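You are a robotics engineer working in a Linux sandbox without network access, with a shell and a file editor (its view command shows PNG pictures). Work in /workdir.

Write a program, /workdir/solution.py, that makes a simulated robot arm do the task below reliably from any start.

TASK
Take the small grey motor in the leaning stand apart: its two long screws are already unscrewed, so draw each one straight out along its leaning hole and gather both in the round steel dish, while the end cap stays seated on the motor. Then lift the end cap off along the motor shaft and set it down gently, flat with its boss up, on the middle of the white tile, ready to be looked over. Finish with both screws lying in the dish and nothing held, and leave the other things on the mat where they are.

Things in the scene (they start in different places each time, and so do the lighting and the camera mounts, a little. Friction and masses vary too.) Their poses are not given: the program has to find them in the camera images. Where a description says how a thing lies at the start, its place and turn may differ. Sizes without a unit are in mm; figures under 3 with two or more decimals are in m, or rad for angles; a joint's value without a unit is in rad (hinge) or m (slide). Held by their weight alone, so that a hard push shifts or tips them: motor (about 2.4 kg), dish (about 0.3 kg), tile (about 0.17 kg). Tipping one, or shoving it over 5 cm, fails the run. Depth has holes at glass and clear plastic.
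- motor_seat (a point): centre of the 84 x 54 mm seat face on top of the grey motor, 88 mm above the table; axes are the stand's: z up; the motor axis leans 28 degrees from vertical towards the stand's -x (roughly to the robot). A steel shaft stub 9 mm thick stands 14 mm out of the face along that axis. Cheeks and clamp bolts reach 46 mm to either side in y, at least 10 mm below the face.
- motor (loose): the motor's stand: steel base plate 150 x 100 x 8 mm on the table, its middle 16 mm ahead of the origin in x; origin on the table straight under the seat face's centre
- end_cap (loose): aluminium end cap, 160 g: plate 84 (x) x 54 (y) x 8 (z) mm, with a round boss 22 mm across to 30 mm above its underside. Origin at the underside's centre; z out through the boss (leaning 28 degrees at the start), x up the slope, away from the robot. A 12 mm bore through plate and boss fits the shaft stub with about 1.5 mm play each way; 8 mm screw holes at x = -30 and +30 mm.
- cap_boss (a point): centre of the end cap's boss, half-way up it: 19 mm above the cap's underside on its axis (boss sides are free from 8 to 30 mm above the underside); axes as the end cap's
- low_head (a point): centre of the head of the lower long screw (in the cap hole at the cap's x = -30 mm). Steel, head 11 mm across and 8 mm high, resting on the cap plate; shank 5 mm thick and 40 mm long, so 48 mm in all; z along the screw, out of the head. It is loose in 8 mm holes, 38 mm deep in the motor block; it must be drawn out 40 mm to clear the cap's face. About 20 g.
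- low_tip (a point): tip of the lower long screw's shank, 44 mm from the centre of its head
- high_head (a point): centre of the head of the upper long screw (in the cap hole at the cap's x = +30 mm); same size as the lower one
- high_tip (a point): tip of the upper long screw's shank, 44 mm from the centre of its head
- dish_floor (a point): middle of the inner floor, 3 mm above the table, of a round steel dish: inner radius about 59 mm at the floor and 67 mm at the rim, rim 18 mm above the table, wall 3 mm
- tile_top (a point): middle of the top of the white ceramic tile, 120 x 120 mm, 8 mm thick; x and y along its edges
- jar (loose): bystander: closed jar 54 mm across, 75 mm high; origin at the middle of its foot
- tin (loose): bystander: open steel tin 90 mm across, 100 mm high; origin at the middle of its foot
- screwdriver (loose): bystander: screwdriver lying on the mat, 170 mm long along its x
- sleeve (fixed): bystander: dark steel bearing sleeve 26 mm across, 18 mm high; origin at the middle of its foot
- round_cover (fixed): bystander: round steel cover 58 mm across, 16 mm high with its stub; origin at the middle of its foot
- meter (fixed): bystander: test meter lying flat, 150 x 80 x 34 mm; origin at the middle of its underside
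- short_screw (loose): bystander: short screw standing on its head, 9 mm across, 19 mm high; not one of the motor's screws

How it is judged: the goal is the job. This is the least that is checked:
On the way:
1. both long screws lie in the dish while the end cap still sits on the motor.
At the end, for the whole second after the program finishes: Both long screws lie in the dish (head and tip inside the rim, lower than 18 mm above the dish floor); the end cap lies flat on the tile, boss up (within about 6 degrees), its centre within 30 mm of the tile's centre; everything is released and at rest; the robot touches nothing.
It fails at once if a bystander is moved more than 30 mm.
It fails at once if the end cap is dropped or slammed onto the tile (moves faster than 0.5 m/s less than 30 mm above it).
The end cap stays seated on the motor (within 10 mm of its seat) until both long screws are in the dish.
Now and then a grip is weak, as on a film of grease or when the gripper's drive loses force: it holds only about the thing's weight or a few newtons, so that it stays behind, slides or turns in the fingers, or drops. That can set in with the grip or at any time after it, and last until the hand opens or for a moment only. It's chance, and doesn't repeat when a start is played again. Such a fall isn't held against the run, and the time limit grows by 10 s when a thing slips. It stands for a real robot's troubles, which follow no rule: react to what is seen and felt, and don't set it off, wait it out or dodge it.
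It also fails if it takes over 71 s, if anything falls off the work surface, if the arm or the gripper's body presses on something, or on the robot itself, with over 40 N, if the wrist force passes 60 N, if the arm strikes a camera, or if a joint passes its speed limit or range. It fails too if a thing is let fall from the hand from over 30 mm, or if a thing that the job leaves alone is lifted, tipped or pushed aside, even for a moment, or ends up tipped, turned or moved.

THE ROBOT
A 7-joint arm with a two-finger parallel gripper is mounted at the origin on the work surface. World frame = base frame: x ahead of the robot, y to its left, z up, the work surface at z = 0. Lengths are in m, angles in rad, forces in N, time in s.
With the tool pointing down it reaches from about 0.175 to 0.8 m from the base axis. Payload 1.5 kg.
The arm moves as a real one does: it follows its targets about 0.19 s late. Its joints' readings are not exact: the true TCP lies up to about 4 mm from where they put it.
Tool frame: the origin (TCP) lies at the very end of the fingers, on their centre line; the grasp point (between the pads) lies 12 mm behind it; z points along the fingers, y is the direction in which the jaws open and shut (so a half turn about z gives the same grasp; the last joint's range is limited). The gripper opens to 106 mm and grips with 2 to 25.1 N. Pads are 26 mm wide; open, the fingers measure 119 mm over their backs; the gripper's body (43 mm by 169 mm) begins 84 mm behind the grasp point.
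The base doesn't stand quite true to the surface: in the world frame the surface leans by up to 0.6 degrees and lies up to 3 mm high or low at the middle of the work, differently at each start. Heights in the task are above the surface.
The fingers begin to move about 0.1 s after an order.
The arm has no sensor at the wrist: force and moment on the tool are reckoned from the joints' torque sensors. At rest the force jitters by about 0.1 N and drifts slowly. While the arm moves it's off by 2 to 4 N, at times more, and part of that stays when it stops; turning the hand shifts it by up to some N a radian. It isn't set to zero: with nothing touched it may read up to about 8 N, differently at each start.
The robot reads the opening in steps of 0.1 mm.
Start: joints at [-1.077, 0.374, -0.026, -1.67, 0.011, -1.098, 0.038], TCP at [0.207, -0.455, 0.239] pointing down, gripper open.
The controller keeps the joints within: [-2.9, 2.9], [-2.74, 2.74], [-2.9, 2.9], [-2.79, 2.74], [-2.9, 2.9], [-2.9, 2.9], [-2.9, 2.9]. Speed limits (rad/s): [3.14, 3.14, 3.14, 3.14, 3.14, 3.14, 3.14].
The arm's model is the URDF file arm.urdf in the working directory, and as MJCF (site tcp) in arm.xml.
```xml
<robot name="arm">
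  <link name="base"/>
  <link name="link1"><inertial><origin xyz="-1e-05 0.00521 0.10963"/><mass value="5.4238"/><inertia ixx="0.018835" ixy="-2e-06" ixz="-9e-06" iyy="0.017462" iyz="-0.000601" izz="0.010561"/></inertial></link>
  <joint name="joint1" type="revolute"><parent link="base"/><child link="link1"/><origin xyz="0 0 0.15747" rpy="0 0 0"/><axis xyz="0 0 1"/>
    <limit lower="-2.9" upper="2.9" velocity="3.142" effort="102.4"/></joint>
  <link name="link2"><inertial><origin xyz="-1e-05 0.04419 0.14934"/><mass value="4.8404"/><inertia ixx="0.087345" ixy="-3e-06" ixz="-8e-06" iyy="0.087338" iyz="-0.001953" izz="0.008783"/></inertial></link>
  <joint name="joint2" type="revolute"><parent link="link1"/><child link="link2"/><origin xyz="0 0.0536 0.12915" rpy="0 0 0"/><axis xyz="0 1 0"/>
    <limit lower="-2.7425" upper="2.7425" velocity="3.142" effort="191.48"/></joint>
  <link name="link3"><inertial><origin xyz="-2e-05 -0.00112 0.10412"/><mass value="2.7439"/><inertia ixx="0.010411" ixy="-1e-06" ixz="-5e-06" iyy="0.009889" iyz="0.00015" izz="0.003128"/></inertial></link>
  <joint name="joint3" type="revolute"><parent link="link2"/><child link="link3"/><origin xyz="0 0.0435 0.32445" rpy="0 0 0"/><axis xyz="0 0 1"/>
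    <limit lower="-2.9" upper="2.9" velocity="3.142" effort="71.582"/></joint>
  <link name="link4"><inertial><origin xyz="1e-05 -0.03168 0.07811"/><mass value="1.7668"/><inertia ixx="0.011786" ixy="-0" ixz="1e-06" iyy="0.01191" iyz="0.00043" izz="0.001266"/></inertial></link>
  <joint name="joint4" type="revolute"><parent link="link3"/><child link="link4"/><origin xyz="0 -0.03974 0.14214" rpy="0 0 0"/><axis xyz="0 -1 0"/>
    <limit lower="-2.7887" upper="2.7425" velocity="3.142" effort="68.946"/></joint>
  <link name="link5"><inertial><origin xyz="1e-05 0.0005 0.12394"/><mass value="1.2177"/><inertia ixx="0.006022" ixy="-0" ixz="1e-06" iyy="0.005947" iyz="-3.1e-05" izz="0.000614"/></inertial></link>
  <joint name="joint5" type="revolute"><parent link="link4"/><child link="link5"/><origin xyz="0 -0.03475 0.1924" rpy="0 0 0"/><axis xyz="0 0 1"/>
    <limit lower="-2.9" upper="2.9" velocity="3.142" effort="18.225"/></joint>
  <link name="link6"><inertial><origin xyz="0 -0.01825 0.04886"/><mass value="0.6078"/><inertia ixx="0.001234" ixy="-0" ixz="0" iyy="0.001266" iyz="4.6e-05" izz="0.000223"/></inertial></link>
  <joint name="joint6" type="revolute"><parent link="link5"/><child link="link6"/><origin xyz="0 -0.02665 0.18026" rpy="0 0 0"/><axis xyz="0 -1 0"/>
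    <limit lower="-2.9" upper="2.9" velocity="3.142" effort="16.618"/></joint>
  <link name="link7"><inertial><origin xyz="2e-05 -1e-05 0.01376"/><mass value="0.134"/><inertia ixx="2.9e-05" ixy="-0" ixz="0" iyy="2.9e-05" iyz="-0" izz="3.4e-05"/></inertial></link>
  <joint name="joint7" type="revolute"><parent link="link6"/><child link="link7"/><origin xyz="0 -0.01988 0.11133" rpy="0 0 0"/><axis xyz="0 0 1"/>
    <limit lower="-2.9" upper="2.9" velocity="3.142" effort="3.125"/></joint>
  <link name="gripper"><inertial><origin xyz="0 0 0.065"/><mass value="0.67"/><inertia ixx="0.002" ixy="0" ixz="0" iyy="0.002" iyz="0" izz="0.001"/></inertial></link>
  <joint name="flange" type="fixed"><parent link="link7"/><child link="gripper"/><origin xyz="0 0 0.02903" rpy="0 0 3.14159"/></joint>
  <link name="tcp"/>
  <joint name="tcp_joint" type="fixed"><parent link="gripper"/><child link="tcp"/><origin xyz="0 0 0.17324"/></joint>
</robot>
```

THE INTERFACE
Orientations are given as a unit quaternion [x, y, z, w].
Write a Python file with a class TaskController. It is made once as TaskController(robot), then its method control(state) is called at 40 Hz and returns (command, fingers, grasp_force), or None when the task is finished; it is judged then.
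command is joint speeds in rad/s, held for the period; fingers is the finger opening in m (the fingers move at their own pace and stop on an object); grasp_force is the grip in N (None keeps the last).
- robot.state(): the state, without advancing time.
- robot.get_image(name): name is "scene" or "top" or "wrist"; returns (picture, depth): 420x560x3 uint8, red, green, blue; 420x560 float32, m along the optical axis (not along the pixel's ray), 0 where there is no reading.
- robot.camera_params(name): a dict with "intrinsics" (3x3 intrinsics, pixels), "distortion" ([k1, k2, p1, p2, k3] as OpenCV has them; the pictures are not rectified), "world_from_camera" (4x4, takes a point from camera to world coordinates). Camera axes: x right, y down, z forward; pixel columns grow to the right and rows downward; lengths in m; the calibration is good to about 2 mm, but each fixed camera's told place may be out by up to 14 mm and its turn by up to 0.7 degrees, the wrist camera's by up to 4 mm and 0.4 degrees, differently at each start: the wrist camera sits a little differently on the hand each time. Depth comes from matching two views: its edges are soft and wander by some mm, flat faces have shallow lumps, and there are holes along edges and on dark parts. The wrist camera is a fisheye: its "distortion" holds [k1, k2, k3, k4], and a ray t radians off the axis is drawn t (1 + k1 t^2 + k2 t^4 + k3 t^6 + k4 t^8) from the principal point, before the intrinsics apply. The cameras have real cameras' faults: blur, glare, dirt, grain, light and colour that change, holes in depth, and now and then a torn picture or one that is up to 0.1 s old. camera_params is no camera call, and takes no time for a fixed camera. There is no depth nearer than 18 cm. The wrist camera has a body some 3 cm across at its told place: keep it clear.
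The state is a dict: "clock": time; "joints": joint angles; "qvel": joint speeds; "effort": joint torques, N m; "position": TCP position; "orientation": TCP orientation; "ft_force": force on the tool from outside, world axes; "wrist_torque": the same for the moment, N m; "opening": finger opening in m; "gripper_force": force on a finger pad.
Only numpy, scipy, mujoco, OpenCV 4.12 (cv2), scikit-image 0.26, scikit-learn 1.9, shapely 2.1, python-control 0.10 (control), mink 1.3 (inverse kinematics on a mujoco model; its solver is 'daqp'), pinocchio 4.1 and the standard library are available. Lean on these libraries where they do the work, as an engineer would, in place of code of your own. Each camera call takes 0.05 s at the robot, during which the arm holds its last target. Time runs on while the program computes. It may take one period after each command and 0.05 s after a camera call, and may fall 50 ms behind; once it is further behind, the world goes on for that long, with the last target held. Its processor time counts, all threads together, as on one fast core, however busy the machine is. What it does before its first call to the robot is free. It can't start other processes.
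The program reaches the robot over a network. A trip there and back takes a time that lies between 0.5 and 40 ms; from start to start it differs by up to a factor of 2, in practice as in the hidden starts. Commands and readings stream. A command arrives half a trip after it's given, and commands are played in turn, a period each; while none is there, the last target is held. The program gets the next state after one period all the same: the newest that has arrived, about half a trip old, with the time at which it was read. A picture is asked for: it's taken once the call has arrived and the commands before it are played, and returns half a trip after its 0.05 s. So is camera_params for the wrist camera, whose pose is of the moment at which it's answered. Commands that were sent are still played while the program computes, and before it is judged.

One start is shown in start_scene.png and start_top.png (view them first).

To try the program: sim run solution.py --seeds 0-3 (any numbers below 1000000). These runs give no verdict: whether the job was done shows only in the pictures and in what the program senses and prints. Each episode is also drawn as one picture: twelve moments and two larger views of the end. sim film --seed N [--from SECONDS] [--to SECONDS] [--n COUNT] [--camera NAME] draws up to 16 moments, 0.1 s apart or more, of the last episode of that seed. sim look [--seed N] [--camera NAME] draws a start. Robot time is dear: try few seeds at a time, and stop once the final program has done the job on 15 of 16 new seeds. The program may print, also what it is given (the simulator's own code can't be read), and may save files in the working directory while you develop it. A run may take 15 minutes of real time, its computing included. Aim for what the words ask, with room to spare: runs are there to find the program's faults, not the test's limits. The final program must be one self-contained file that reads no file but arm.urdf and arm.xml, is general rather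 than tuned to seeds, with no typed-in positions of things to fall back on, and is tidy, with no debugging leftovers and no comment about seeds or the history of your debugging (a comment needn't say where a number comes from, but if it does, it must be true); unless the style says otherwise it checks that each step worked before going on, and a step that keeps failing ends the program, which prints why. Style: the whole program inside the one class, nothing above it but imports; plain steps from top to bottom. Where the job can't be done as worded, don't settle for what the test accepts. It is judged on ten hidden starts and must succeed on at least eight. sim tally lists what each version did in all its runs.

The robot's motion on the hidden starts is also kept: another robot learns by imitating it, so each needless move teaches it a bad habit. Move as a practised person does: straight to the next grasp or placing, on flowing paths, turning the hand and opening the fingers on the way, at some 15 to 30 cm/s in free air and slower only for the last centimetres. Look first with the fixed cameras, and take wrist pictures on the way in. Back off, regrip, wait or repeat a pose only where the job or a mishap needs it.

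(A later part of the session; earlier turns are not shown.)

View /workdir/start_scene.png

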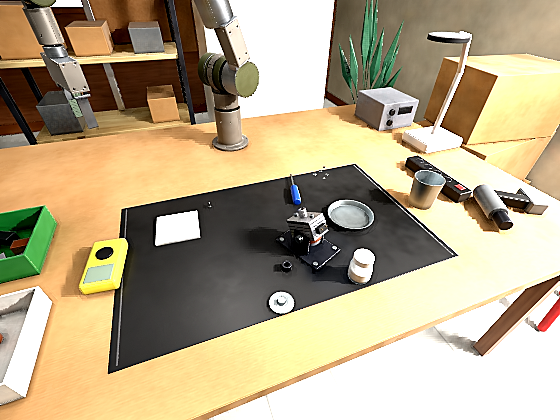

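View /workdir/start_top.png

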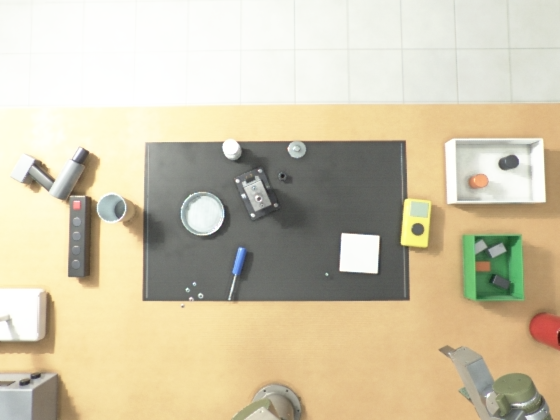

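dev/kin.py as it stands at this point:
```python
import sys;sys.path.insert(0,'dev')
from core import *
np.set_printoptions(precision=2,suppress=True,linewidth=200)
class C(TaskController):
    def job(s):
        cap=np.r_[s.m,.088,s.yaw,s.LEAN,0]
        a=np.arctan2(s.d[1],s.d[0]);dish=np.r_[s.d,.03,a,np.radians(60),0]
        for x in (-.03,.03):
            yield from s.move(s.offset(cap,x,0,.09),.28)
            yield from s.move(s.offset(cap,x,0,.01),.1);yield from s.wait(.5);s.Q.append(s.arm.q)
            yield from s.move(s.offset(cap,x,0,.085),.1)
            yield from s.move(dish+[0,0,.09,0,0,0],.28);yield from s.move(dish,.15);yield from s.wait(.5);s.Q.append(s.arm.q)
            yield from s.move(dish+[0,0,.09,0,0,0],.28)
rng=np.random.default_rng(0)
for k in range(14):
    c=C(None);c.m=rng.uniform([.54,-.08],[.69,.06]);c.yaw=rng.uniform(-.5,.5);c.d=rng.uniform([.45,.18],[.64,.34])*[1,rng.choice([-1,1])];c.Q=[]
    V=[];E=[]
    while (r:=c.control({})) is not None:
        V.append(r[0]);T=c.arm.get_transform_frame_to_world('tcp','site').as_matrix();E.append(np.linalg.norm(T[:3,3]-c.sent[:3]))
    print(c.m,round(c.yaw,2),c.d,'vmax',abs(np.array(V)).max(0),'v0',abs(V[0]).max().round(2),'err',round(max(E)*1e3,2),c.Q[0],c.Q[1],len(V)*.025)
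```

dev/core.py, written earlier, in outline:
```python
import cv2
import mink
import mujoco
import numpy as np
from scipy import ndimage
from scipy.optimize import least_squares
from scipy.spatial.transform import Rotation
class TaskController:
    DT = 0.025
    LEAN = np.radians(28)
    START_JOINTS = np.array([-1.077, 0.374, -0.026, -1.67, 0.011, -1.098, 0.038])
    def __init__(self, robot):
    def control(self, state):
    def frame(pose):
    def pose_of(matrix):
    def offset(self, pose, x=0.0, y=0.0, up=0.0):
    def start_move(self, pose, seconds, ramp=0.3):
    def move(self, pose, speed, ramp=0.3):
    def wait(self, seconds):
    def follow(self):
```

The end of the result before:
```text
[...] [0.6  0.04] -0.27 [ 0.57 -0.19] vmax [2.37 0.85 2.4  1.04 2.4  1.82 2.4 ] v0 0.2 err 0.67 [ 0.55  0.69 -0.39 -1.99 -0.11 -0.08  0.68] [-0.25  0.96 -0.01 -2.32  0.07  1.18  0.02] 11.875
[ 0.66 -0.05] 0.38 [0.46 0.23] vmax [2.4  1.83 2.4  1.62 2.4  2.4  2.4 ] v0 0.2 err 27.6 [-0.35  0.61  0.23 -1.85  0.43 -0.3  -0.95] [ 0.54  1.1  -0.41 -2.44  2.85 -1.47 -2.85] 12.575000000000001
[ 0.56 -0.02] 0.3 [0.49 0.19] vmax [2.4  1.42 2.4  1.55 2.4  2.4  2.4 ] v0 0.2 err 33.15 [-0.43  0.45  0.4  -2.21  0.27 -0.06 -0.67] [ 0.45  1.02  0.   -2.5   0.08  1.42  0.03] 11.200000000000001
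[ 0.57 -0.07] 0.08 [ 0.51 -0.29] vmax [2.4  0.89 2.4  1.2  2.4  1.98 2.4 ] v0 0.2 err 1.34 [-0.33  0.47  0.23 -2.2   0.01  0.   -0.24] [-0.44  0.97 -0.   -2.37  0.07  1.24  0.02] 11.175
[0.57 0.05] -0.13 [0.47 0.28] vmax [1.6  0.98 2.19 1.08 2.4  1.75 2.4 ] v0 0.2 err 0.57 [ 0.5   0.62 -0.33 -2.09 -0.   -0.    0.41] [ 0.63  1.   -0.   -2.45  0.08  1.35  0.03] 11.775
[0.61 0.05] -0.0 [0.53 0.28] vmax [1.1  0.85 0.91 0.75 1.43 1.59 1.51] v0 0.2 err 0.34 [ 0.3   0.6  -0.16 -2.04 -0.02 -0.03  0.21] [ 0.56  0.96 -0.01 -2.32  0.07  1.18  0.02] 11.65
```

```bash
cd /workdir; for w in "1e-3, 0, 2e-3" "1e-3, 0, 4e-3"; do sed -i -E "s/cost=\[0, 0, [^]]*\], gain/cost=[0, 0, $w, 0, 0], gain/" dev/core.py; python dev/kin.py; echo; done
```

```text
[ 0.64 -0.04] -0.46 [0.45 0.31] vmax [1.06 0.95 0.93 0.72 0.26 1.18 0.67] v0 0.19 err 0.13 [ 0.41  0.75 -0.41 -1.86 -0.02 -0.16  0.64] [ 0.72  1.01 -0.04 -2.44  0.07  1.35  0.07] 13.075000000000001
[0.63 0.02] 0.04 [0.63 0.31] vmax [0.74 0.66 0.2  0.59 0.08 1.05 0.24] v0 0.19 err 0.06 [ 0.11  0.59 -0.04 -2.   -0.   -0.06  0.04] [ 0.56  0.97 -0.05 -2.04  0.04  0.91  0.04] 12.275
[0.54 0.04] -0.47 [ 0.59 -0.21] vmax [1.78 0.78 1.33 0.69 0.46 1.4  1.11] v0 0.19 err 0.25 [ 0.77  0.74 -0.56 -2.06 -0.02 -0.1   0.88] [-0.23  0.96 -0.05 -2.25  0.05  1.11  0.05] 12.075000000000001
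[ 0.62 -0.04] -0.08 [0.46 0.2 ] vmax [0.74 1.13 0.19 0.92 0.14 1.83 0.19] v0 0.19 err 0.17 [ 0.05  0.59 -0.07 -2.02 -0.   -0.05  0.08] [ 0.55  1.08 -0.03 -2.57  0.09  1.55  0.08] 11.875
[0.64 0.01] 0.12 [0.52 0.34] vmax [0.74 0.79 0.3  0.63 0.11 1.03 0.3 ] v0 0.19 err 0.07 [-0.03  0.58  0.08 -1.99  0.   -0.09 -0.09] [ 0.68  0.96 -0.05 -2.25  0.05  1.12  0.05] 12.8
[0.64 0.01] 0.19 [0.52 0.2 ] vmax [1.2  0.95 0.69 1.05 0.32 1.91 0.42] v0 0.19 err 0.25 [-0.12  0.57  0.16 -2.    0.01 -0.1  -0.2 ] [ 0.49  0.99 -0.04 -2.41  0.07  1.31  0.06] 11.425
[ 0.65 -0.01] -0.19 [ 0.54 -0.32] vmax [0.89 0.77 0.43 0.59 0.17 1.07 0.31] v0 0.19 err 0.08 [ 0.27  0.68 -0.23 -1.9  -0.01 -0.11  0.33] [-0.43  0.96 -0.05 -2.23  0.05  1.1   0.05] 12.675
[0.59 0.  ] -0.18 [0.56 0.23] vmax [1.05 0.81 0.76 0.63 0.25 1.53 0.51] v0 0.19 err 0.13 [ 0.33  0.62 -0.26 -2.05 -0.   -0.02  0.33] [ 0.5   0.97 -0.05 -2.29  0.06  1.16  0.05] 11.5
[0.6  0.04] -0.27 [ 0.57 -0.19] vmax [1.49 0.83 1.03 0.64 0.35 1.58 0.77] v0 0.19 err 0.18 [ 0.56  0.7  -0.4  -1.98 -0.01 -0.09  0.59] [-0.22  0.97 -0.05 -2.31  0.06  1.18  0.05] 11.875
[ 0.66 -0.05] 0.38 [0.46 0.23] vmax [1.82 1.05 1.41 1.19 0.7  1.52 0.99] v0 0.19 err 0.24 [-0.49  0.59  0.44 -1.94  0.05 -0.24 -0.6 ] [ 0.6   1.05 -0.04 -2.52  0.08  1.47  0.08] 12.575000000000001
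[ 0.56 -0.02] 0.3 [0.49 0.19] vmax [2.2  1.15 1.98 1.11 1.05 2.01 1.42] v0 0.19 err 0.37 [-0.45  0.45  0.43 -2.25  0.01 -0.02 -0.4 ] [ 0.49  1.03 -0.04 -2.49  0.08  1.43  0.07] 11.200000000000001
[ 0.57 -0.07] 0.08 [ 0.51 -0.29] vmax [0.71 0.89 0.84 0.74 0.37 1.64 0.54] v0 0.19 err 0.16 [-0.33  0.47  0.23 -2.2  -0.    0.   -0.23] [-0.4   0.98 -0.05 -2.36  0.06  1.24  0.06] 11.175
[0.57 0.05] -0.13 [0.47 0.28] vmax [1.28 0.96 0.87 0.69 0.33 1.73 0.55] v0 0.19 err 0.16 [ 0.5   0.62 -0.33 -2.09 -0.   -0.    0.41] [ 0.66  1.01 -0.04 -2.45  0.07  1.36  0.07] 11.775
[0.61 0.05] -0.0 [0.53 0.28] vmax [0.93 0.83 0.44 0.66 0.18 1.56 0.27] v0 0.19 err 0.13 [ 0.3   0.6  -0.16 -2.04 -0.   -0.03  0.19] [ 0.6   0.97 -0.05 -2.31  0.06  1.19  0.05] 11.65

[ 0.64 -0.04] -0.46 [0.45 0.31] vmax [1.08 0.96 1.02 0.74 0.08 1.2  0.85] v0 0.2 err 0.16 [ 0.41  0.75 -0.41 -1.86 -0.01 -0.17  0.63] [ 0.79  1.03 -0.12 -2.43  0.06  1.35  0.14] 13.075000000000001
[0.63 0.02] 0.04 [0.63 0.31] vmax [0.8  0.68 0.22 0.58 0.08 1.05 0.2 ] v0 0.2 err 0.06 [ 0.11  0.59 -0.04 -2.   -0.   -0.06  0.04] [ 0.61  0.99 -0.12 -2.03  0.03  0.92  0.11] 12.275
[0.54 0.04] -0.47 [ 0.59 -0.21] vmax [1.78 0.8  1.35 0.69 0.14 1.43 1.15] v0 0.2 err 0.26 [ 0.78  0.74 -0.56 -2.05 -0.   -0.1   0.87] [-0.17  0.99 -0.13 -2.24  0.04  1.12  0.13] 12.075000000000001
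[ 0.62 -0.04] -0.08 [0.46 0.2 ] vmax [0.85 1.14 0.3  0.93 0.14 1.85 0.39] v0 0.2 err 0.18 [ 0.05  0.59 -0.07 -2.02 -0.   -0.05  0.08] [ 0.6   1.1  -0.1  -2.56  0.08  1.56  0.15] 11.875
[0.64 0.01] 0.12 [0.52 0.34] vmax [0.75 0.8  0.31 0.63 0.08 1.04 0.27] v0 0.2 err 0.07 [-0.03  0.58  0.08 -1.99  0.   -0.09 -0.09] [ 0.75  0.99 -0.13 -2.24  0.04  1.12  0.13] 12.8
[0.64 0.01] 0.19 [0.52 0.2 ] vmax [1.42 1.07 0.89 1.02 0.18 1.93 0.65] v0 0.2 err 0.28 [-0.12  0.57  0.17 -2.    0.   -0.1  -0.19] [ 0.56  1.02 -0.13 -2.4   0.05  1.31  0.14] 11.425
[ 0.65 -0.01] -0.19 [ 0.54 -0.32] vmax [0.94 0.79 0.38 0.6  0.08 1.08 0.25] v0 0.2 err 0.08 [ 0.28  0.68 -0.23 -1.9  -0.   -0.11  0.32] [-0.37  0.99 -0.13 -2.22  0.04  1.1   0.12] 12.675
[0.59 0.  ] -0.18 [0.56 0.23] vmax [1.08 0.83 0.73 0.62 0.08 1.52 0.54] v0 0.2 err 0.12 [ 0.33  0.62 -0.26 -2.05 -0.   -0.02  0.33] [ 0.57  0.99 -0.13 -2.27  0.04  1.16  0.13] 11.5
[0.6  0.04] -0.27 [ 0.57 -0.19] vmax [1.47 0.85 1.   0.67 0.1  1.56 0.79] v0 0.2 err 0.18 [ 0.56  0.7  -0.41 -1.97 -0.   -0.09  0.58] [-0.15  1.   -0.13 -2.3   0.04  1.19  0.13] 11.875
[ 0.66 -0.05] 0.38 [0.46 0.23] vmax [2.28 1.18 1.63 1.09 0.32 1.57 1.12] v0 0.2 err 0.36 [-0.51  0.58  0.45 -1.95  0.01 -0.23 -0.56] [ 0.66  1.07 -0.11 -2.51  0.07  1.47  0.15] 12.575000000000001
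[ 0.56 -0.02] 0.3 [0.49 0.19] vmax [2.09 1.34 1.55 0.93 0.28 2.05 1.  ] v0 0.2 err 0.35 [-0.45  0.45  0.43 -2.25  0.   -0.02 -0.4 ] [ 0.56  1.06 -0.12 -2.48  0.07  1.43  0.15] 11.200000000000001
[ 0.57 -0.07] 0.08 [ 0.51 -0.29] vmax [0.68 1.02 1.04 0.68 0.16 1.66 0.73] v0 0.2 err 0.17 [-0.33  0.47  0.23 -2.2  -0.    0.   -0.23] [-0.33  1.01 -0.13 -2.34  0.05  1.24  0.14] 11.175
[0.57 0.05] -0.13 [0.47 0.28] vmax [1.28 0.96 0.86 0.71 0.09 1.7  0.64] v0 0.2 err 0.13 [ 0.5   0.62 -0.33 -2.09 -0.   -0.    0.41] [ 0.73  1.04 -0.12 -2.43  0.06  1.36  0.14] 11.775
[0.61 0.05] -0.0 [0.53 0.28] vmax [0.99 0.85 0.37 0.68 0.08 1.55 0.23] v0 0.2 err 0.12 [ 0.3   0.6  -0.16 -2.04 -0.   -0.03  0.19] [ 0.66  1.   -0.13 -2.3   0.04  1.19  0.13] 11.65
```

```bash
cd /workdir; sed -i -E "s/cost=\[0, 0, [^]]*\], gain/cost=[0, 0, 1e-3, 0, 2e-3, 0, 0], gain/" dev/core.py
cat > dev/cap2_tail.py <<'E'

import pickle,time
Base=TaskController
class TaskController(Base):
    def __init__(s,r):
        super().__init__(r);s.log=[];s.pics=[]
    def control(s,st):
        out=super().control(st)
        s.log.append(dict(st,cmd=s.sent.copy(),q=s.arm.q.copy(),fing=s.fingers))
        if out is None: pickle.dump((s.log,s.pics),open('/workdir/data/w%d.pkl'%round(abs(s.pics[0]['p']['world_from_camera'][0,3])*1e5),'wb'))
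        return out
    def snap(s,n='wrist',par=True):
        s0=s.robot.state();im=s.robot.get_image(n);s1=s.robot.state();p=s.robot.camera_params(n) if par else None
        s.pics.append(dict(n=n,im=im[0],dep=im[1],p=p,s0=s0,s1=s1,s2=s.robot.state(),goal=s.goal.copy()));return im,p
    def job(self):
        (im,dep),p=self.snap('top');self.snap('scene');self.snap()
        K=p['intrinsics'];D=p['distortion'];T=p['world_from_camera']
        u,v=np.meshgrid(np.arange(560.),np.arange(420.))
        n=cv2.undistortPoints(np.stack([u,v],-1).reshape(-1,1,2),K,D).reshape(420,560,2)
        P=(np.dstack([n,np.ones((420,560))])*dep[...,None])@T[:3,:3].T+T[:3,3]
        m=(dep>0)&(P[...,0]>.3)&(P[...,0]<.8)&(abs(P[...,1])<.48)
        Q=P[m][::5];A=np.c_[Q[:,:2],np.ones(len(Q))];k=abs(Q[:,2])<.04
        for th in (.01,.005,.004):
            c=np.linalg.lstsq(A[k],Q[k,2],rcond=None)[0];k=abs(Q[:,2]-A@c)<th
        H=P[...,2]-P[...,:2]@c[:2]-c[2]
        Q=np.c_[P[m][:,:2],H[m]];Q=Q[(Q[:,2]>.08)&(Q[:,2]<.135)]
        s=.003;occ=np.histogram2d(Q[:,1],Q[:,0],[np.arange(-.48,.48,s),np.arange(.3,.8,s)])[0]>0
        b=cv2.GaussianBlur(occ.astype(np.float32),(0,0),7);_,mx,_,loc=cv2.minMaxLoc(b);cen=np.array([.3,-.48])+s*(np.array(loc)+.5)
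        Q=np.c_[P[m][:,:2],H[m]];Q=Q[(np.linalg.norm(Q[:,:2]-cen,axis=1)<.08)&(Q[:,2]>.06)]
        best=[]
        for yaw in np.radians(np.arange(-45,46,3)):
            a=np.array([np.cos(yaw),np.sin(yaw)]);X=(Q[:,:2]-cen)@a;Y=(Q[:,:2]-cen)@[-a[1],a[0]]
            for dx in np.arange(-.03,.012,.003):
                k=(abs(X-dx+.004)<.037)&(abs(Q[:,2]-.097-(X-dx)*np.tan(np.radians(28)))<.005)
                h=np.convolve(np.histogram(Y[k],np.arange(-.045,.0451,.003))[0],np.ones(18),'valid')
                best.append((h.max(),yaw,dx,-.045+.003*(h.argmax()+9)))
        nb,yaw,dx,dy=max(best);a=np.array([np.cos(yaw),np.sin(yaw)]);o=cen+a*dx+np.array([-a[1],a[0]])*dy
        cap=np.r_[o,.088,yaw,self.LEAN,0];self.pics[0]['cap']=cap;print(cap,T[0,3])
        self.fingers=.034
        yield from self.move(self.offset(cap,-.03,0,.13),.28,.5)
        self.start_move(self.offset(cap,-.03,0,.055),1.,.5)
        yield from self.wait(.5);self.snap(par=False)
        yield from self.wait(.3);self.snap(par=False)
        yield from self.wait(.4);self.snap(par=False)
        yield from self.wait(.9);self.snap();self.snap()
        yield from self.move(self.offset(cap,.03,0,.065),.15);yield from self.wait(.9);self.snap()
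E
cat dev/core.py dev/cap2_tail.py > dev/cap2.py; mv data/w_* data/old.pkl; sim run dev/cap2.py --seeds 1-7 | grep -v picture; ls data
```

```text
seed 1: ran (7.12 s, 0.06 s of it while the program computed)
  peaks (forces smoothed over 0.04 s; joint_speed as a share of its limit): {'wrist_N': 0.7, 'joint_speed': 0.18}
  printed:
    [ 0.59576223 -0.00699494  0.088       0.20943951  0.48869219  0.        ] 0.5355404225006353
seed 2: ran (7.11 s, 0.06 s of it while the program computed)
  peaks (forces smoothed over 0.04 s; joint_speed as a share of its limit): {'wrist_N': 0.7, 'joint_speed': 0.37}
  printed:
    [ 0.58994049 -0.05271885  0.088      -0.31415927  0.48869219  0.        ] 0.5412512616640639
seed 3: ran (7.22 s, 0.06 s of it while the program computed)
  peaks (forces smoothed over 0.04 s; joint_speed as a share of its limit): {'wrist_N': 0.71, 'joint_speed': 0.2}
  printed:
    [ 0.6405493  -0.02044076  0.088       0.10471976  0.48869219  0.        ] 0.5441178001677563
seed 4: ran (7.35 s, 0.06 s of it while the program computed)
  peaks (forces smoothed over 0.04 s; joint_speed as a share of its limit): {'wrist_N': 0.7, 'joint_speed': 0.3}
  printed:
    [ 0.64017844  0.00341415  0.088      -0.15707963  0.48869219  0.        ] 0.536717441333536
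seed 5: ran (7.42 s, 0.06 s of it while the program computed)
  peaks (forces smoothed over 0.04 s; joint_speed as a share of its limit): {'wrist_N': 0.71, 'joint_speed': 0.27}
  printed:
    [ 0.66756574  0.01475434  0.088      -0.10471976  0.48869219  0.        ] 0.5413450891515671
seed 6: ran (7.21 s, 0.05 s of it while the program computed)
  peaks (forces smoothed over 0.04 s; joint_speed as a share of its limit): {'wrist_N': 0.69, 'joint_speed': 0.21}
  printed:
    [ 0.62251645 -0.01112803  0.088       0.05235988  0.48869219  0.        ] 0.5733415961337586
seed 7: ran (7.49 s, 0.06 s of it while the program computed)
  peaks (forces smoothed over 0.04 s; joint_speed as a share of its limit): {'wrist_N': 0.69, 'joint_speed': 0.32}
  printed:
    [ 0.65507294  0.04243676  0.088      -0.20943951  0.48869219  0.        ] 0.5164959845609249
7 run
f0.pkl
f1.pkl
f10.pkl
f11.pkl
f2.pkl
f3.pkl
f4.pkl
f5.pkl
f6.pkl
f7.pkl
f8.pkl
f9.pkl
old.pkl
w51650.pkl
w53554.pkl
w53672.pkl
w54125.pkl
w54135.pkl
w54412.pkl
w57334.pkl
```

```bash
cd /workdir; cat > dev/v7.py <<'E'
import pickle,numpy as np,cv2,sys,glob
np.set_printoptions(precision=2,suppress=True,linewidth=200)
a=[];b=[];c=[]
for f in sorted(glob.glob('data/w*.pkl')):
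    log,pics=pickle.load(open(f,'rb'))
    z=lambda im:cv2.resize(im,None,fx=2.6,fy=2.6,interpolation=cv2.INTER_CUBIC)
    a.append(z(pics[6]['im'][150:290,230:335,::-1]));c.append(z(pics[8]['im'][185:325,230:335,::-1]))
    d=pics[6]['dep'][150:290,230:335];h=cv2.applyColorMap(np.clip((d-.18)/.1*255,0,255).astype(np.uint8),cv2.COLORMAP_TURBO);h[d==0]=0;b.append(z(h))
    for p in pics[6],pics[8]:
        l=[l for l in log if l['clock']<=p['s0']['clock']][-1]
        print(f,(p['s1']['joints']-l['q'])*1e3,(p['s1']['position']-p['goal'][:3])*1e3,p['s1']['clock']-p['s0']['clock'])
cv2.imwrite('pics/a.png',np.vstack([np.hstack(a),np.hstack(b),np.hstack(c)]))
E
python dev/v7.py
```

View /workdir/pics/a.png

```text
data/w51650.pkl [ 0.48 -0.28 -0.53  0.35 -0.13 -0.25 -0.16] [0.17 0.02 0.37] 0.05000000000000071
data/w51650.pkl [ 0.66 -0.14 -0.55  0.19  0.05 -0.29 -0.45] [-0.    0.1   0.22] 0.04999999999999982
data/w53554.pkl [ 0.34 -0.29 -0.55  0.42 -0.04 -0.25 -0.27] [ 0.18 -0.13  0.27] 0.05830000000000002
data/w53554.pkl [ 0.15 -0.2  -0.39  0.13 -0.26 -0.26 -0.02] [-0.01 -0.17  0.13] 0.04999999999999982
data/w53672.pkl [ 0.47 -0.28 -0.53  0.35 -0.12 -0.24 -0.17] [ 0.17 -0.01  0.34] 0.04999999999999982
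data/w53672.pkl [ 0.58 -0.15 -0.55  0.19  0.03 -0.29 -0.54] [0.   0.04 0.2 ] 0.05830000000000002
data/w54125.pkl [ 0.5  -0.28 -0.53  0.35 -0.13 -0.24 -0.16] [ 0.18 -0.01  0.33] 0.05000000000000071
data/w54125.pkl [ 0.65 -0.12 -0.56  0.19  0.06 -0.29 -0.51] [0.01 0.06 0.18] 0.04999999999999982
data/w54135.pkl [ 0.45 -0.29 -0.52  0.34 -0.12 -0.24 -0.18] [ 0.17 -0.02  0.35] 0.04999999999999982
data/w54135.pkl [ 0.55 -0.17 -0.54  0.18  0.03 -0.28 -0.37] [-0.    0.03  0.21] 0.04999999999999982
data/w54412.pkl [ 0.38 -0.29 -0.52  0.35 -0.09 -0.25 -0.22] [ 0.15 -0.1   0.29] 0.05830000000000002
data/w54412.pkl [ 0.29 -0.21 -0.47  0.15 -0.2  -0.27  0.02] [-0.01 -0.13  0.17] 0.04999999999999982
data/w57334.pkl [ 0.41 -0.29 -0.51  0.34 -0.1  -0.24 -0.21] [ 0.16 -0.07  0.29] 0.04999999999999982
data/w57334.pkl [ 0.37 -0.2  -0.49  0.17 -0.18 -0.28  0.03] [ 0.   -0.09  0.18] 0.05830000000000002
```

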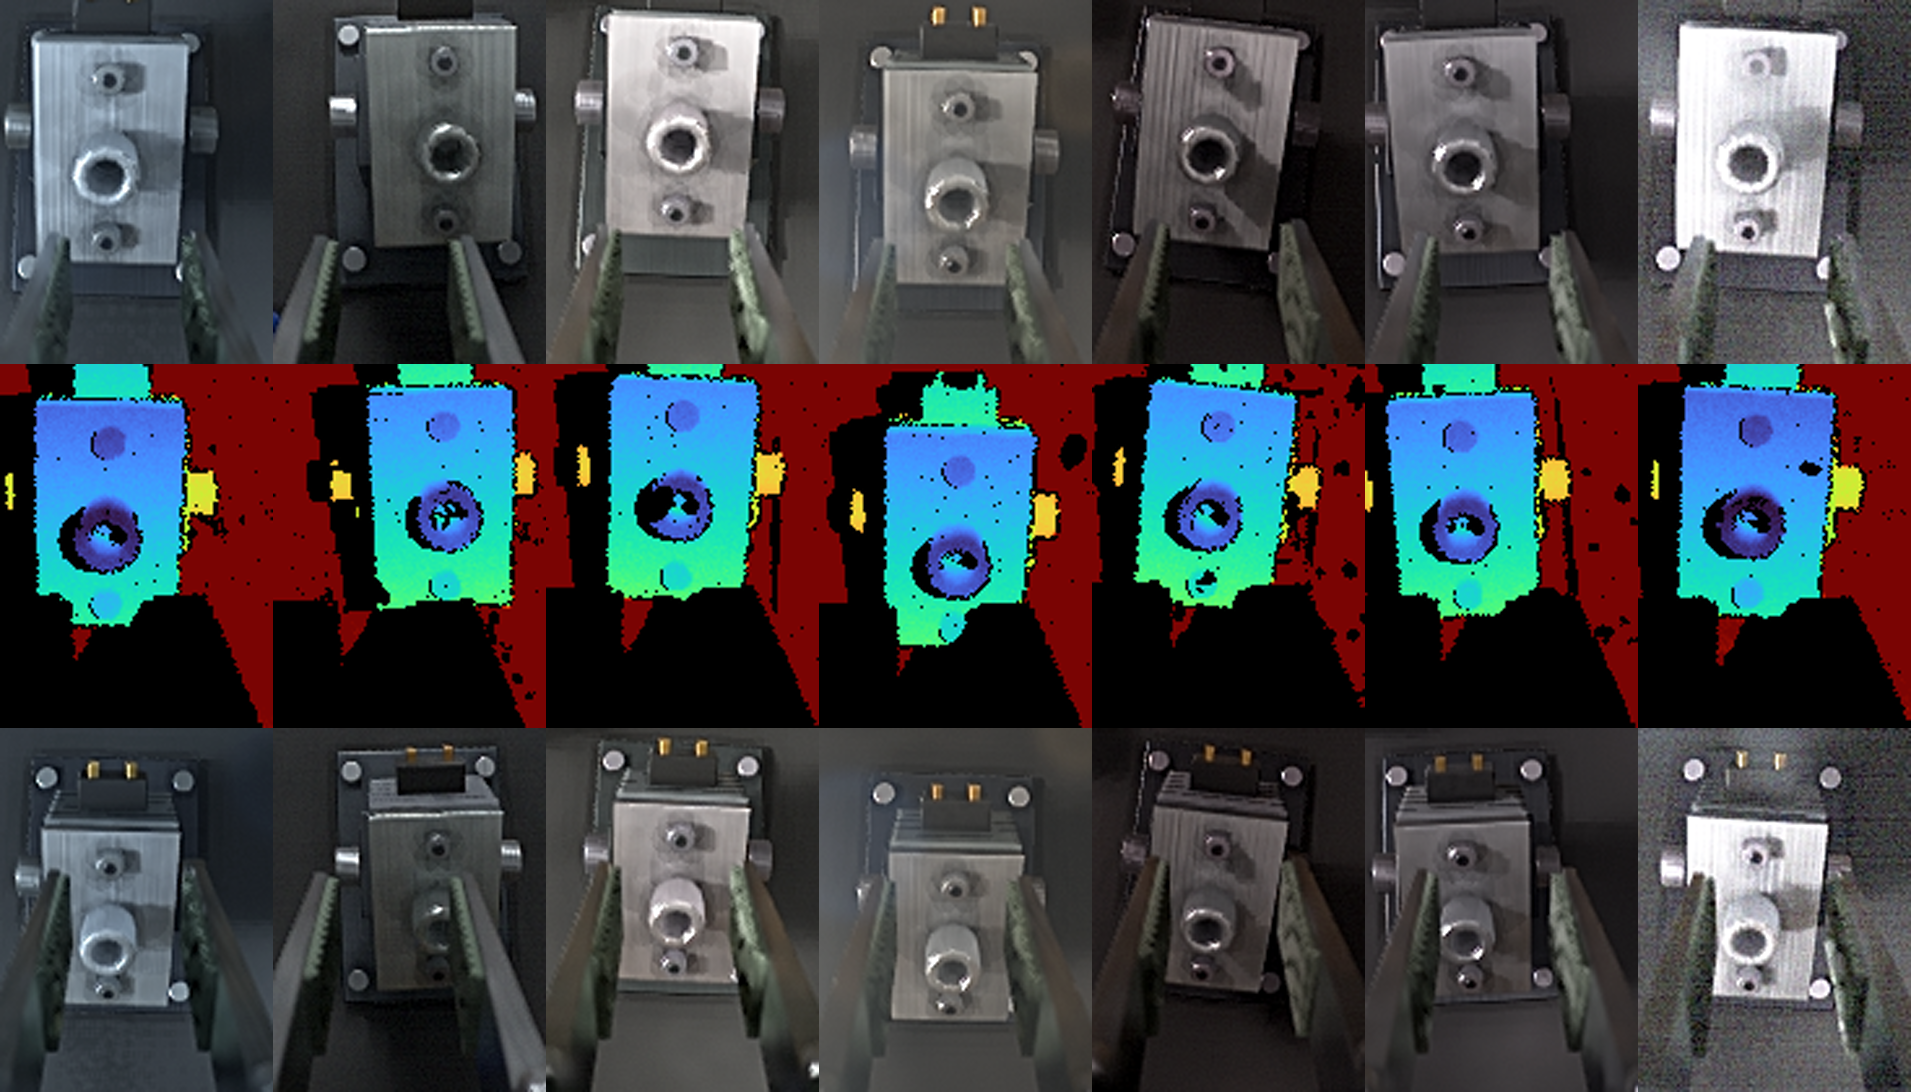

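```bash
cd /workdir; cat > dev/vis.py <<'E'
import sys;sys.path.insert(0,'dev')
from core import *
class V(TaskController):
    def job(s): yield
    def project(self, view, points):
        camera = np.linalg.inv(view["pose"])
        local = points @ camera[:3, :3].T + camera[:3, 3]
        return cv2.fisheye.projectPoints(local[None], np.zeros(3), np.zeros(3), view["intrinsics"], view["distortion"])[0][0]

    def rectify(self, view, pose, half_x, half_y, step):
        """Picture and 3-D points over a grid in the plane of a pose; the points are (x, y, up) in that pose."""
        nx, ny = round(half_x / step), round(half_y / step)
        plane = np.linalg.inv(view["pose"]) @ self.frame(pose)
        to_camera = plane[:3, [0, 1, 3]] @ [[step, 0, -nx * step], [0, step, -ny * step], [0, 0, 1]]
        lens = cv2.fisheye if len(view["distortion"]) == 4 else cv2
        maps = lens.initUndistortRectifyMap(view["intrinsics"], view["distortion"], np.linalg.inv(to_camera), np.eye(3), (2 * nx + 1, 2 * ny + 1), cv2.CV_32FC1)
        picture = cv2.remap(view["picture"], *maps, cv2.INTER_LINEAR).astype(np.float32)
        depth = cv2.remap(view["depth"], *maps, cv2.INTER_NEAREST)
        y, x = np.mgrid[-ny:ny + 1, -nx:nx + 1] * step
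        share = np.where(depth > 0, depth, np.nan) / (plane[2, 0] * x + plane[2, 1] * y + plane[2, 3])
        eye = np.linalg.inv(plane)[:3, 3] * [1, 1, -1]
        return picture, eye + share[..., None] * (np.dstack([x, y, 0 * x]) - eye)

    def fit_edges(self, view, grey, edges, place, guess, reaches):
        """edges rows: point, direction to the brighter side (in the outline's surface), tangent"""
        for reach in reaches:
            pixels = self.project(view, place(guess, edges[:, 0]))
            along = self.project(view, place(guess, edges[:, 1])) - pixels
            normal = along[:, ::-1] * [1, -1] / np.linalg.norm(along, axis=1, keepdims=True)
            shifts = np.arange(-reach - 0.5, reach + 0.6, 0.25)
            lines = (pixels[:, None] + shifts[:, None] * normal[:, None]).astype(np.float32)
            values = cv2.remap(grey, lines, None, cv2.INTER_CUBIC)
            rise = values[:, 4:] - values[:, :-4]
            found = pixels + normal * shifts[2 + rise.argmax(axis=1), None]
            fit = least_squares(lambda p: np.sum((self.project(view, place(p, edges[:, 0])) - found) * normal, axis=1), guess, loss="cauchy", f_scale=0.5, x_scale=1e-3, max_nfev=6)
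            guess = fit.x
        self.dbg=(found,fit.fun)
        return guess, np.mean(np.abs(fit.fun) < 1.0)

    @staticmethod
    def edge(start, end, count):
        points = np.linspace(start, end, count) / 1000
        return np.stack([points, points + (points[1] - points[0]) * 0.1], axis=1)

    def fit_fingers(self, view, opening):
        half = opening * 500
        edges = []
        for side in (-1, 1):
            for start, end in (([9, half, -0.7], [-10, half, -0.7]), ([-13, half, -5], [-13, half, -48]), ([12, half + 7.9, -36], [12, half + 6.6, -5])):
                edges.append(self.edge(*np.multiply([start, end][::side], [1, side, 1]), 10))
        warmth = cv2.GaussianBlur(view["picture"].astype(np.float32) @ np.float32([1, 0, -1]), (0, 0), 0.8)
        return self.fit_edges(view, warmth, np.concatenate(edges), lambda shift, points: points + shift, np.zeros(3), (7, 4, 2, 2))

    def plate_height(self, view, plate, half_x, half_y):
        up = self.rectify(view, plate, half_x, half_y, 0.002)[1][..., 2]
        up = up[np.abs(up) < 0.025]
        if up.size<60: return None
        counts, levels = np.histogram(up, np.arange(-0.026, 0.026, 0.001))
        level = levels[np.convolve(counts, np.ones(3), "same").argmax()] + 0.0005
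        return np.median(up[np.abs(up - level) < 0.003])

    def search_cap(self, view, plate):
        plate = self.offset(plate, up=self.plate_height(view, plate, 0.05, 0.04))
        best=[]
        step=.0015
        for turn in np.radians(np.arange(-9, 10, 3)):
            pose = plate + [0, 0, 0, turn, 0, 0]
            picture, points = self.rectify(view, pose, 0.084, 0.069, step)
            grey = cv2.GaussianBlur(np.sqrt(picture.mean(axis=2)), (0, 0), 1.0)
            gy, gx = np.tanh(np.array(np.gradient(grey)) / 0.3)
            gy = cv2.blur(gy, (53, 1)); gx = cv2.blur(gx, (1, 33))
            flat = cv2.blur(np.where(np.isnan(points[...,2]),0,np.where(np.abs(points[...,2])<.004,1,-1)).astype(np.float32),(57,37))
            score = gy[:-36, 28:-28] - gy[36:, 28:-28] + .6*(gx[18:-18, :-56] - gx[18:-18, 56:]) + flat[18:-18,28:-28]
            _, top, _, at = cv2.minMaxLoc(score)
            best.append((top, self.offset(pose, *(np.array(at) - 28) * step)))
        return max(best, key=lambda b: b[0])

    def fit_cap(self, view, plate, hand):
        corners = np.array([[42, 27, 0], [-42, 27, 0], [-42, -27, 0], [42, -27, 0]])
        edges = [self.edge(0.93 * a + 0.07 * b, 0.07 * a + 0.93 * b, n) for a, b, n in zip(corners, np.roll(corners, -1, axis=0), (24, 12, 24, 12))]
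        edges = np.concatenate(edges)[:, ::self.SG]
        grey = cv2.GaussianBlur(view["picture"].astype(np.float32).mean(axis=2), (0, 0), 0.7)
        for reaches in ((4, 2), (2,)):
            plate = self.offset(plate, up=self.plate_height(view, plate, 0.04, 0.025))
            def place(p, points):
                frame = self.frame(self.offset(plate, p[0], p[1]) + [0, 0, 0, p[2] * 25, 0, 0])
                return points @ frame[:3, :3].T + frame[:3, 3]
            tips = self.project(view, self.frame(hand)[None,:3] @ [0.013, 0, 0, 1])[0, 1]
            seen = self.project(view, place(np.zeros(3), edges[:, 0]))[:, 1] < tips - 4
            p, share = self.fit_edges(view, grey, edges[seen], place, np.zeros(3), reaches)
            plate = self.offset(plate, p[0], p[1]) + [0, 0, 0, p[2] * 25, 0, 0]
        return plate, share
E
cat > dev/v8.py <<'E'
from vis import *
import pickle,glob,time
np.set_printoptions(precision=2,suppress=True,linewidth=200)
v=V(None);v.SG=1
def H(s):
    T=np.eye(4);T[:3,:3]=Rotation.from_quat(s['orientation']).as_matrix();T[:3,3]=s['position'];return T
ims=[]
for f in sorted(glob.glob('data/w*.pkl')):
    log,pics=pickle.load(open(f,'rb'))
    p=pics[2];mount=np.linalg.inv(H(p['s2']))@p['p']['world_from_camera']
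    mk=lambda p,pose:dict(picture=p['im'],depth=p['dep'],intrinsics=pics[2]['p']['intrinsics'],distortion=pics[2]['p']['distortion'],pose=pose)
    t0=time.process_time();sh,q=v.fit_fingers(mk(p,mount),.106);print(f,sh*1e3,q,time.process_time()-t0);mount[:3,3]-=sh
    prior=v.offset(pics[0]['cap'],up=.008);ref=None
    for k in (6,7,8,3,4,5):
        p=pics[k];view=mk(p,H(p['s1'])@mount);t0=time.process_time()
        sc,pl=v.search_cap(view,prior);t1=time.process_time()
        pl2,q=v.fit_cap(view,pl,v.pose_of(H(p['s1'])));t2=time.process_time()
        if ref is None: ref=pl2;print('  prior err',(prior-ref)[:4]*[1e3,1e3,1e3,57.3],'z',v.offset(ref,up=-.008)[2]*1e3)
        R=v.frame(ref)[:3,:3]
        d=lambda a:np.r_[R.T@(a-ref)[:3]*1e3,(a-ref)[3]*57.3]
        vel=R.T@(p['s1']['position']-p['s0']['position'])/(p['s1']['clock']-p['s0']['clock'])
        print('  ',k,round(sc,2),d(pl),d(pl2),round(q,2),'vel',vel*1e3,round(t1-t0,3),round(t2-t1,3))
        if k in(3,6,8):
            im=cv2.resize(p['im'][130:310,225:335,::-1],None,fx=2.5,fy=2.5,interpolation=cv2.INTER_CUBIC)
            for u,r in zip(*v.dbg): cv2.circle(im,tuple(((u-[225,130]+.5)*2.5).astype(int)),1,(0,255,0) if abs(r)<1 else (0,0,255),-1)
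            ims.append(im)
cv2.imwrite('pics/a.png',np.vstack([np.hstack(ims[i::3]) for i in range(3)]))
E
OMP_NUM_THREADS=1 python dev/v8.py
```

```text
data/w51650.pkl [ 1.3   2.79 -1.1 ] 0.7166666666666667 0.01177237400000003
  prior err [ 9.65 -9.79  2.25  1.04] z 85.7463972504662
   6 3.64 [ 2.14 -2.97 -0.05  1.04] [0. 0. 0. 0.] 0.96 vel [-0.14  0.25  0.29] 0.009 0.014
   7 3.64 [ 2.14 -2.97 -0.04  1.04] [-0.01 -0.05 -0.04 -0.06] 0.96 vel [-0.09  0.14  0.2 ] 0.008 0.014
   8 2.43 [ 2.34  6.7   0.04 -4.96] [ 5.21  6.77 -0.   -0.26] 0.88 vel [ 1.07  0.37 -0.23] 0.007 0.013
   3 3.81 [ 3.59 -6.02  3.7   1.04] [ 8.74 -2.16  3.79  0.36] 0.93 vel [ 29.77 -56.99  73.84] 0.007 0.015
   4 3.8 [ 2.63 -3.41  3.89 -1.96] [ 6.88  0.39  3.71 -0.46] 0.96 vel [ 1.59 -4.67 73.64] 0.007 0.015
   5 3.76 [ 2.14 -3.    3.57  1.04] [-0.4   0.16  3.43 -0.45] 0.94 vel [-1.39  0.17 69.4 ] 0.007 0.013
data/w53554.pkl [ 0.29  1.13 -1.38] 0.75 0.008270982999999954
  prior err [-0.87 12.66  4.73 -2.31] z 83.27219054556224
   6 3.33 [1.4  2.62 0.37 0.69] [0. 0. 0. 0.] 0.82 vel [-0.11 -0.09  0.24] 0.007 0.013
   7 3.34 [ 2.21  2.52  0.06 -2.31] [ 0.05  0.04 -0.07  0.  ] 0.82 vel [-0.14 -0.04  0.2 ] 0.007 0.015
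   8 2.65 [1.4  2.62 0.59 0.69] [ 0.1  -0.52  0.17 -0.11] 0.67 vel [ 0.94 -0.15 -0.14] 0.007 0.015
   3 3.6 [ 5.36 -1.77  5.49 -2.31] [ 2.53 -5.39  5.44  0.62] 0.65 vel [ 47.14 -50.03  90.78] 0.007 0.015
   4 3.6 [ 2.26  1.1   4.16 -2.31] [-0.38 -1.14  4.13 -0.65] 0.61 vel [  4.96 -12.8   78.28] 0.007 0.015
   5 3.61 [ 2.2   2.59  3.52 -2.31] [-0.09 -0.13  3.42 -0.47] 0.78 vel [ 0.32  0.88 69.29] 0.007 0.013
data/w53672.pkl [2.21 3.79 2.95] 0.8166666666666667 0.008357613000000041
  prior err [3.38 0.12 1.92 2.44] z 86.08363400945863
   6 3.79 [ 2.32 -2.31  0.18 -0.56] [0. 0. 0. 0.] 0.96 vel [-0.19  0.16  0.29] 0.007 0.013
   7 3.76 [ 2.32 -2.31  0.11 -0.56] [ 0.    0.01  0.04 -0.02] 0.98 vel [-0.15  0.07  0.22] 0.007 0.013
   8 2.89 [ 2.31 -0.81  0.28 -0.56] [ 5.06 -0.35  0.2  -0.01] 1.0 vel [ 1.06  0.21 -0.25] 0.007 0.013
   3 3.83 [ 3.84 -5.38  4.32 -0.56] [-0.4  -1.38  4.12  0.7 ] 0.89 vel [ 25.49 -47.32  77.11] 0.007 0.014
   4 3.82 [ 2.32 -2.39  4.   -0.56] [-1.1   0.27  3.94  0.06] 0.96 vel [ 1.47 -4.75 73.87] 0.007 0.015
   5 3.81 [ 2.32 -2.38  3.57 -0.56] [-0.27  0.13  3.47 -0.06] 0.98 vel [-1.62 -0.87 69.08] 0.007 0.013
data/w54125.pkl [ 7.08  1.06 -9.45] 0.5 0.008375352999999919
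  prior err [21.05 -1.79 18.01  1.5 ] z 69.99469211737865
   6 3.37 [ 2.44 -2.97 -0.02 -1.5 ] [0. 0. 0. 0.] 0.93 vel [-0.1   0.25  0.26] 0.007 0.013
   7 3.38 [ 2.44 -2.97 -0.13 -1.5 ] [-0.03  0.02 -0.    0.09] 0.93 vel [-0.19  0.18  0.21] 0.007 0.014
Traceback (most recent call last):
  File "/workdir/dev/v8.py", line 17, in <module>
    pl2,q=v.fit_cap(view,pl,v.pose_of(H(p['s1'])));t2=time.process_time()
          ~~~~~~~~~^^^^^^^^^^^^^^^^^^^^^^^^^^^^^^^
  File "/workdir/dev/vis.py", line 90, in fit_cap
    p, share = self.fit_edges(view, grey, edges[seen], place, np.zeros(3), reaches)
               ~~~~~~~~~~~~~~^^^^^^^^^^^^^^^^^^^^^^^^^^^^^^^^^^^^^^^^^^^^^^^^^^^^^^
  File "/workdir/dev/vis.py", line 27, in fit_edges
    pixels = self.project(view, place(guess, edges[:, 0]))
  File "/workdir/dev/vis.py", line 8, in project
    return cv2.fisheye.projectPoints(local[None], np.zeros(3), np.zeros(3), view["intrinsics"], view["distortion"])[0][0]
           ~~~~~~~~~~~~~~~~~~~~~~~~~~~~~~~~~~~~~~~~~~~~~~~~~~~~~~~~~~~~~~~~~~~~~~~~~~~~~~~~~~~~~~~~~~~~~~~~~~~~~~~~~~~^^^
TypeError: 'NoneType' object is not subscriptable
```

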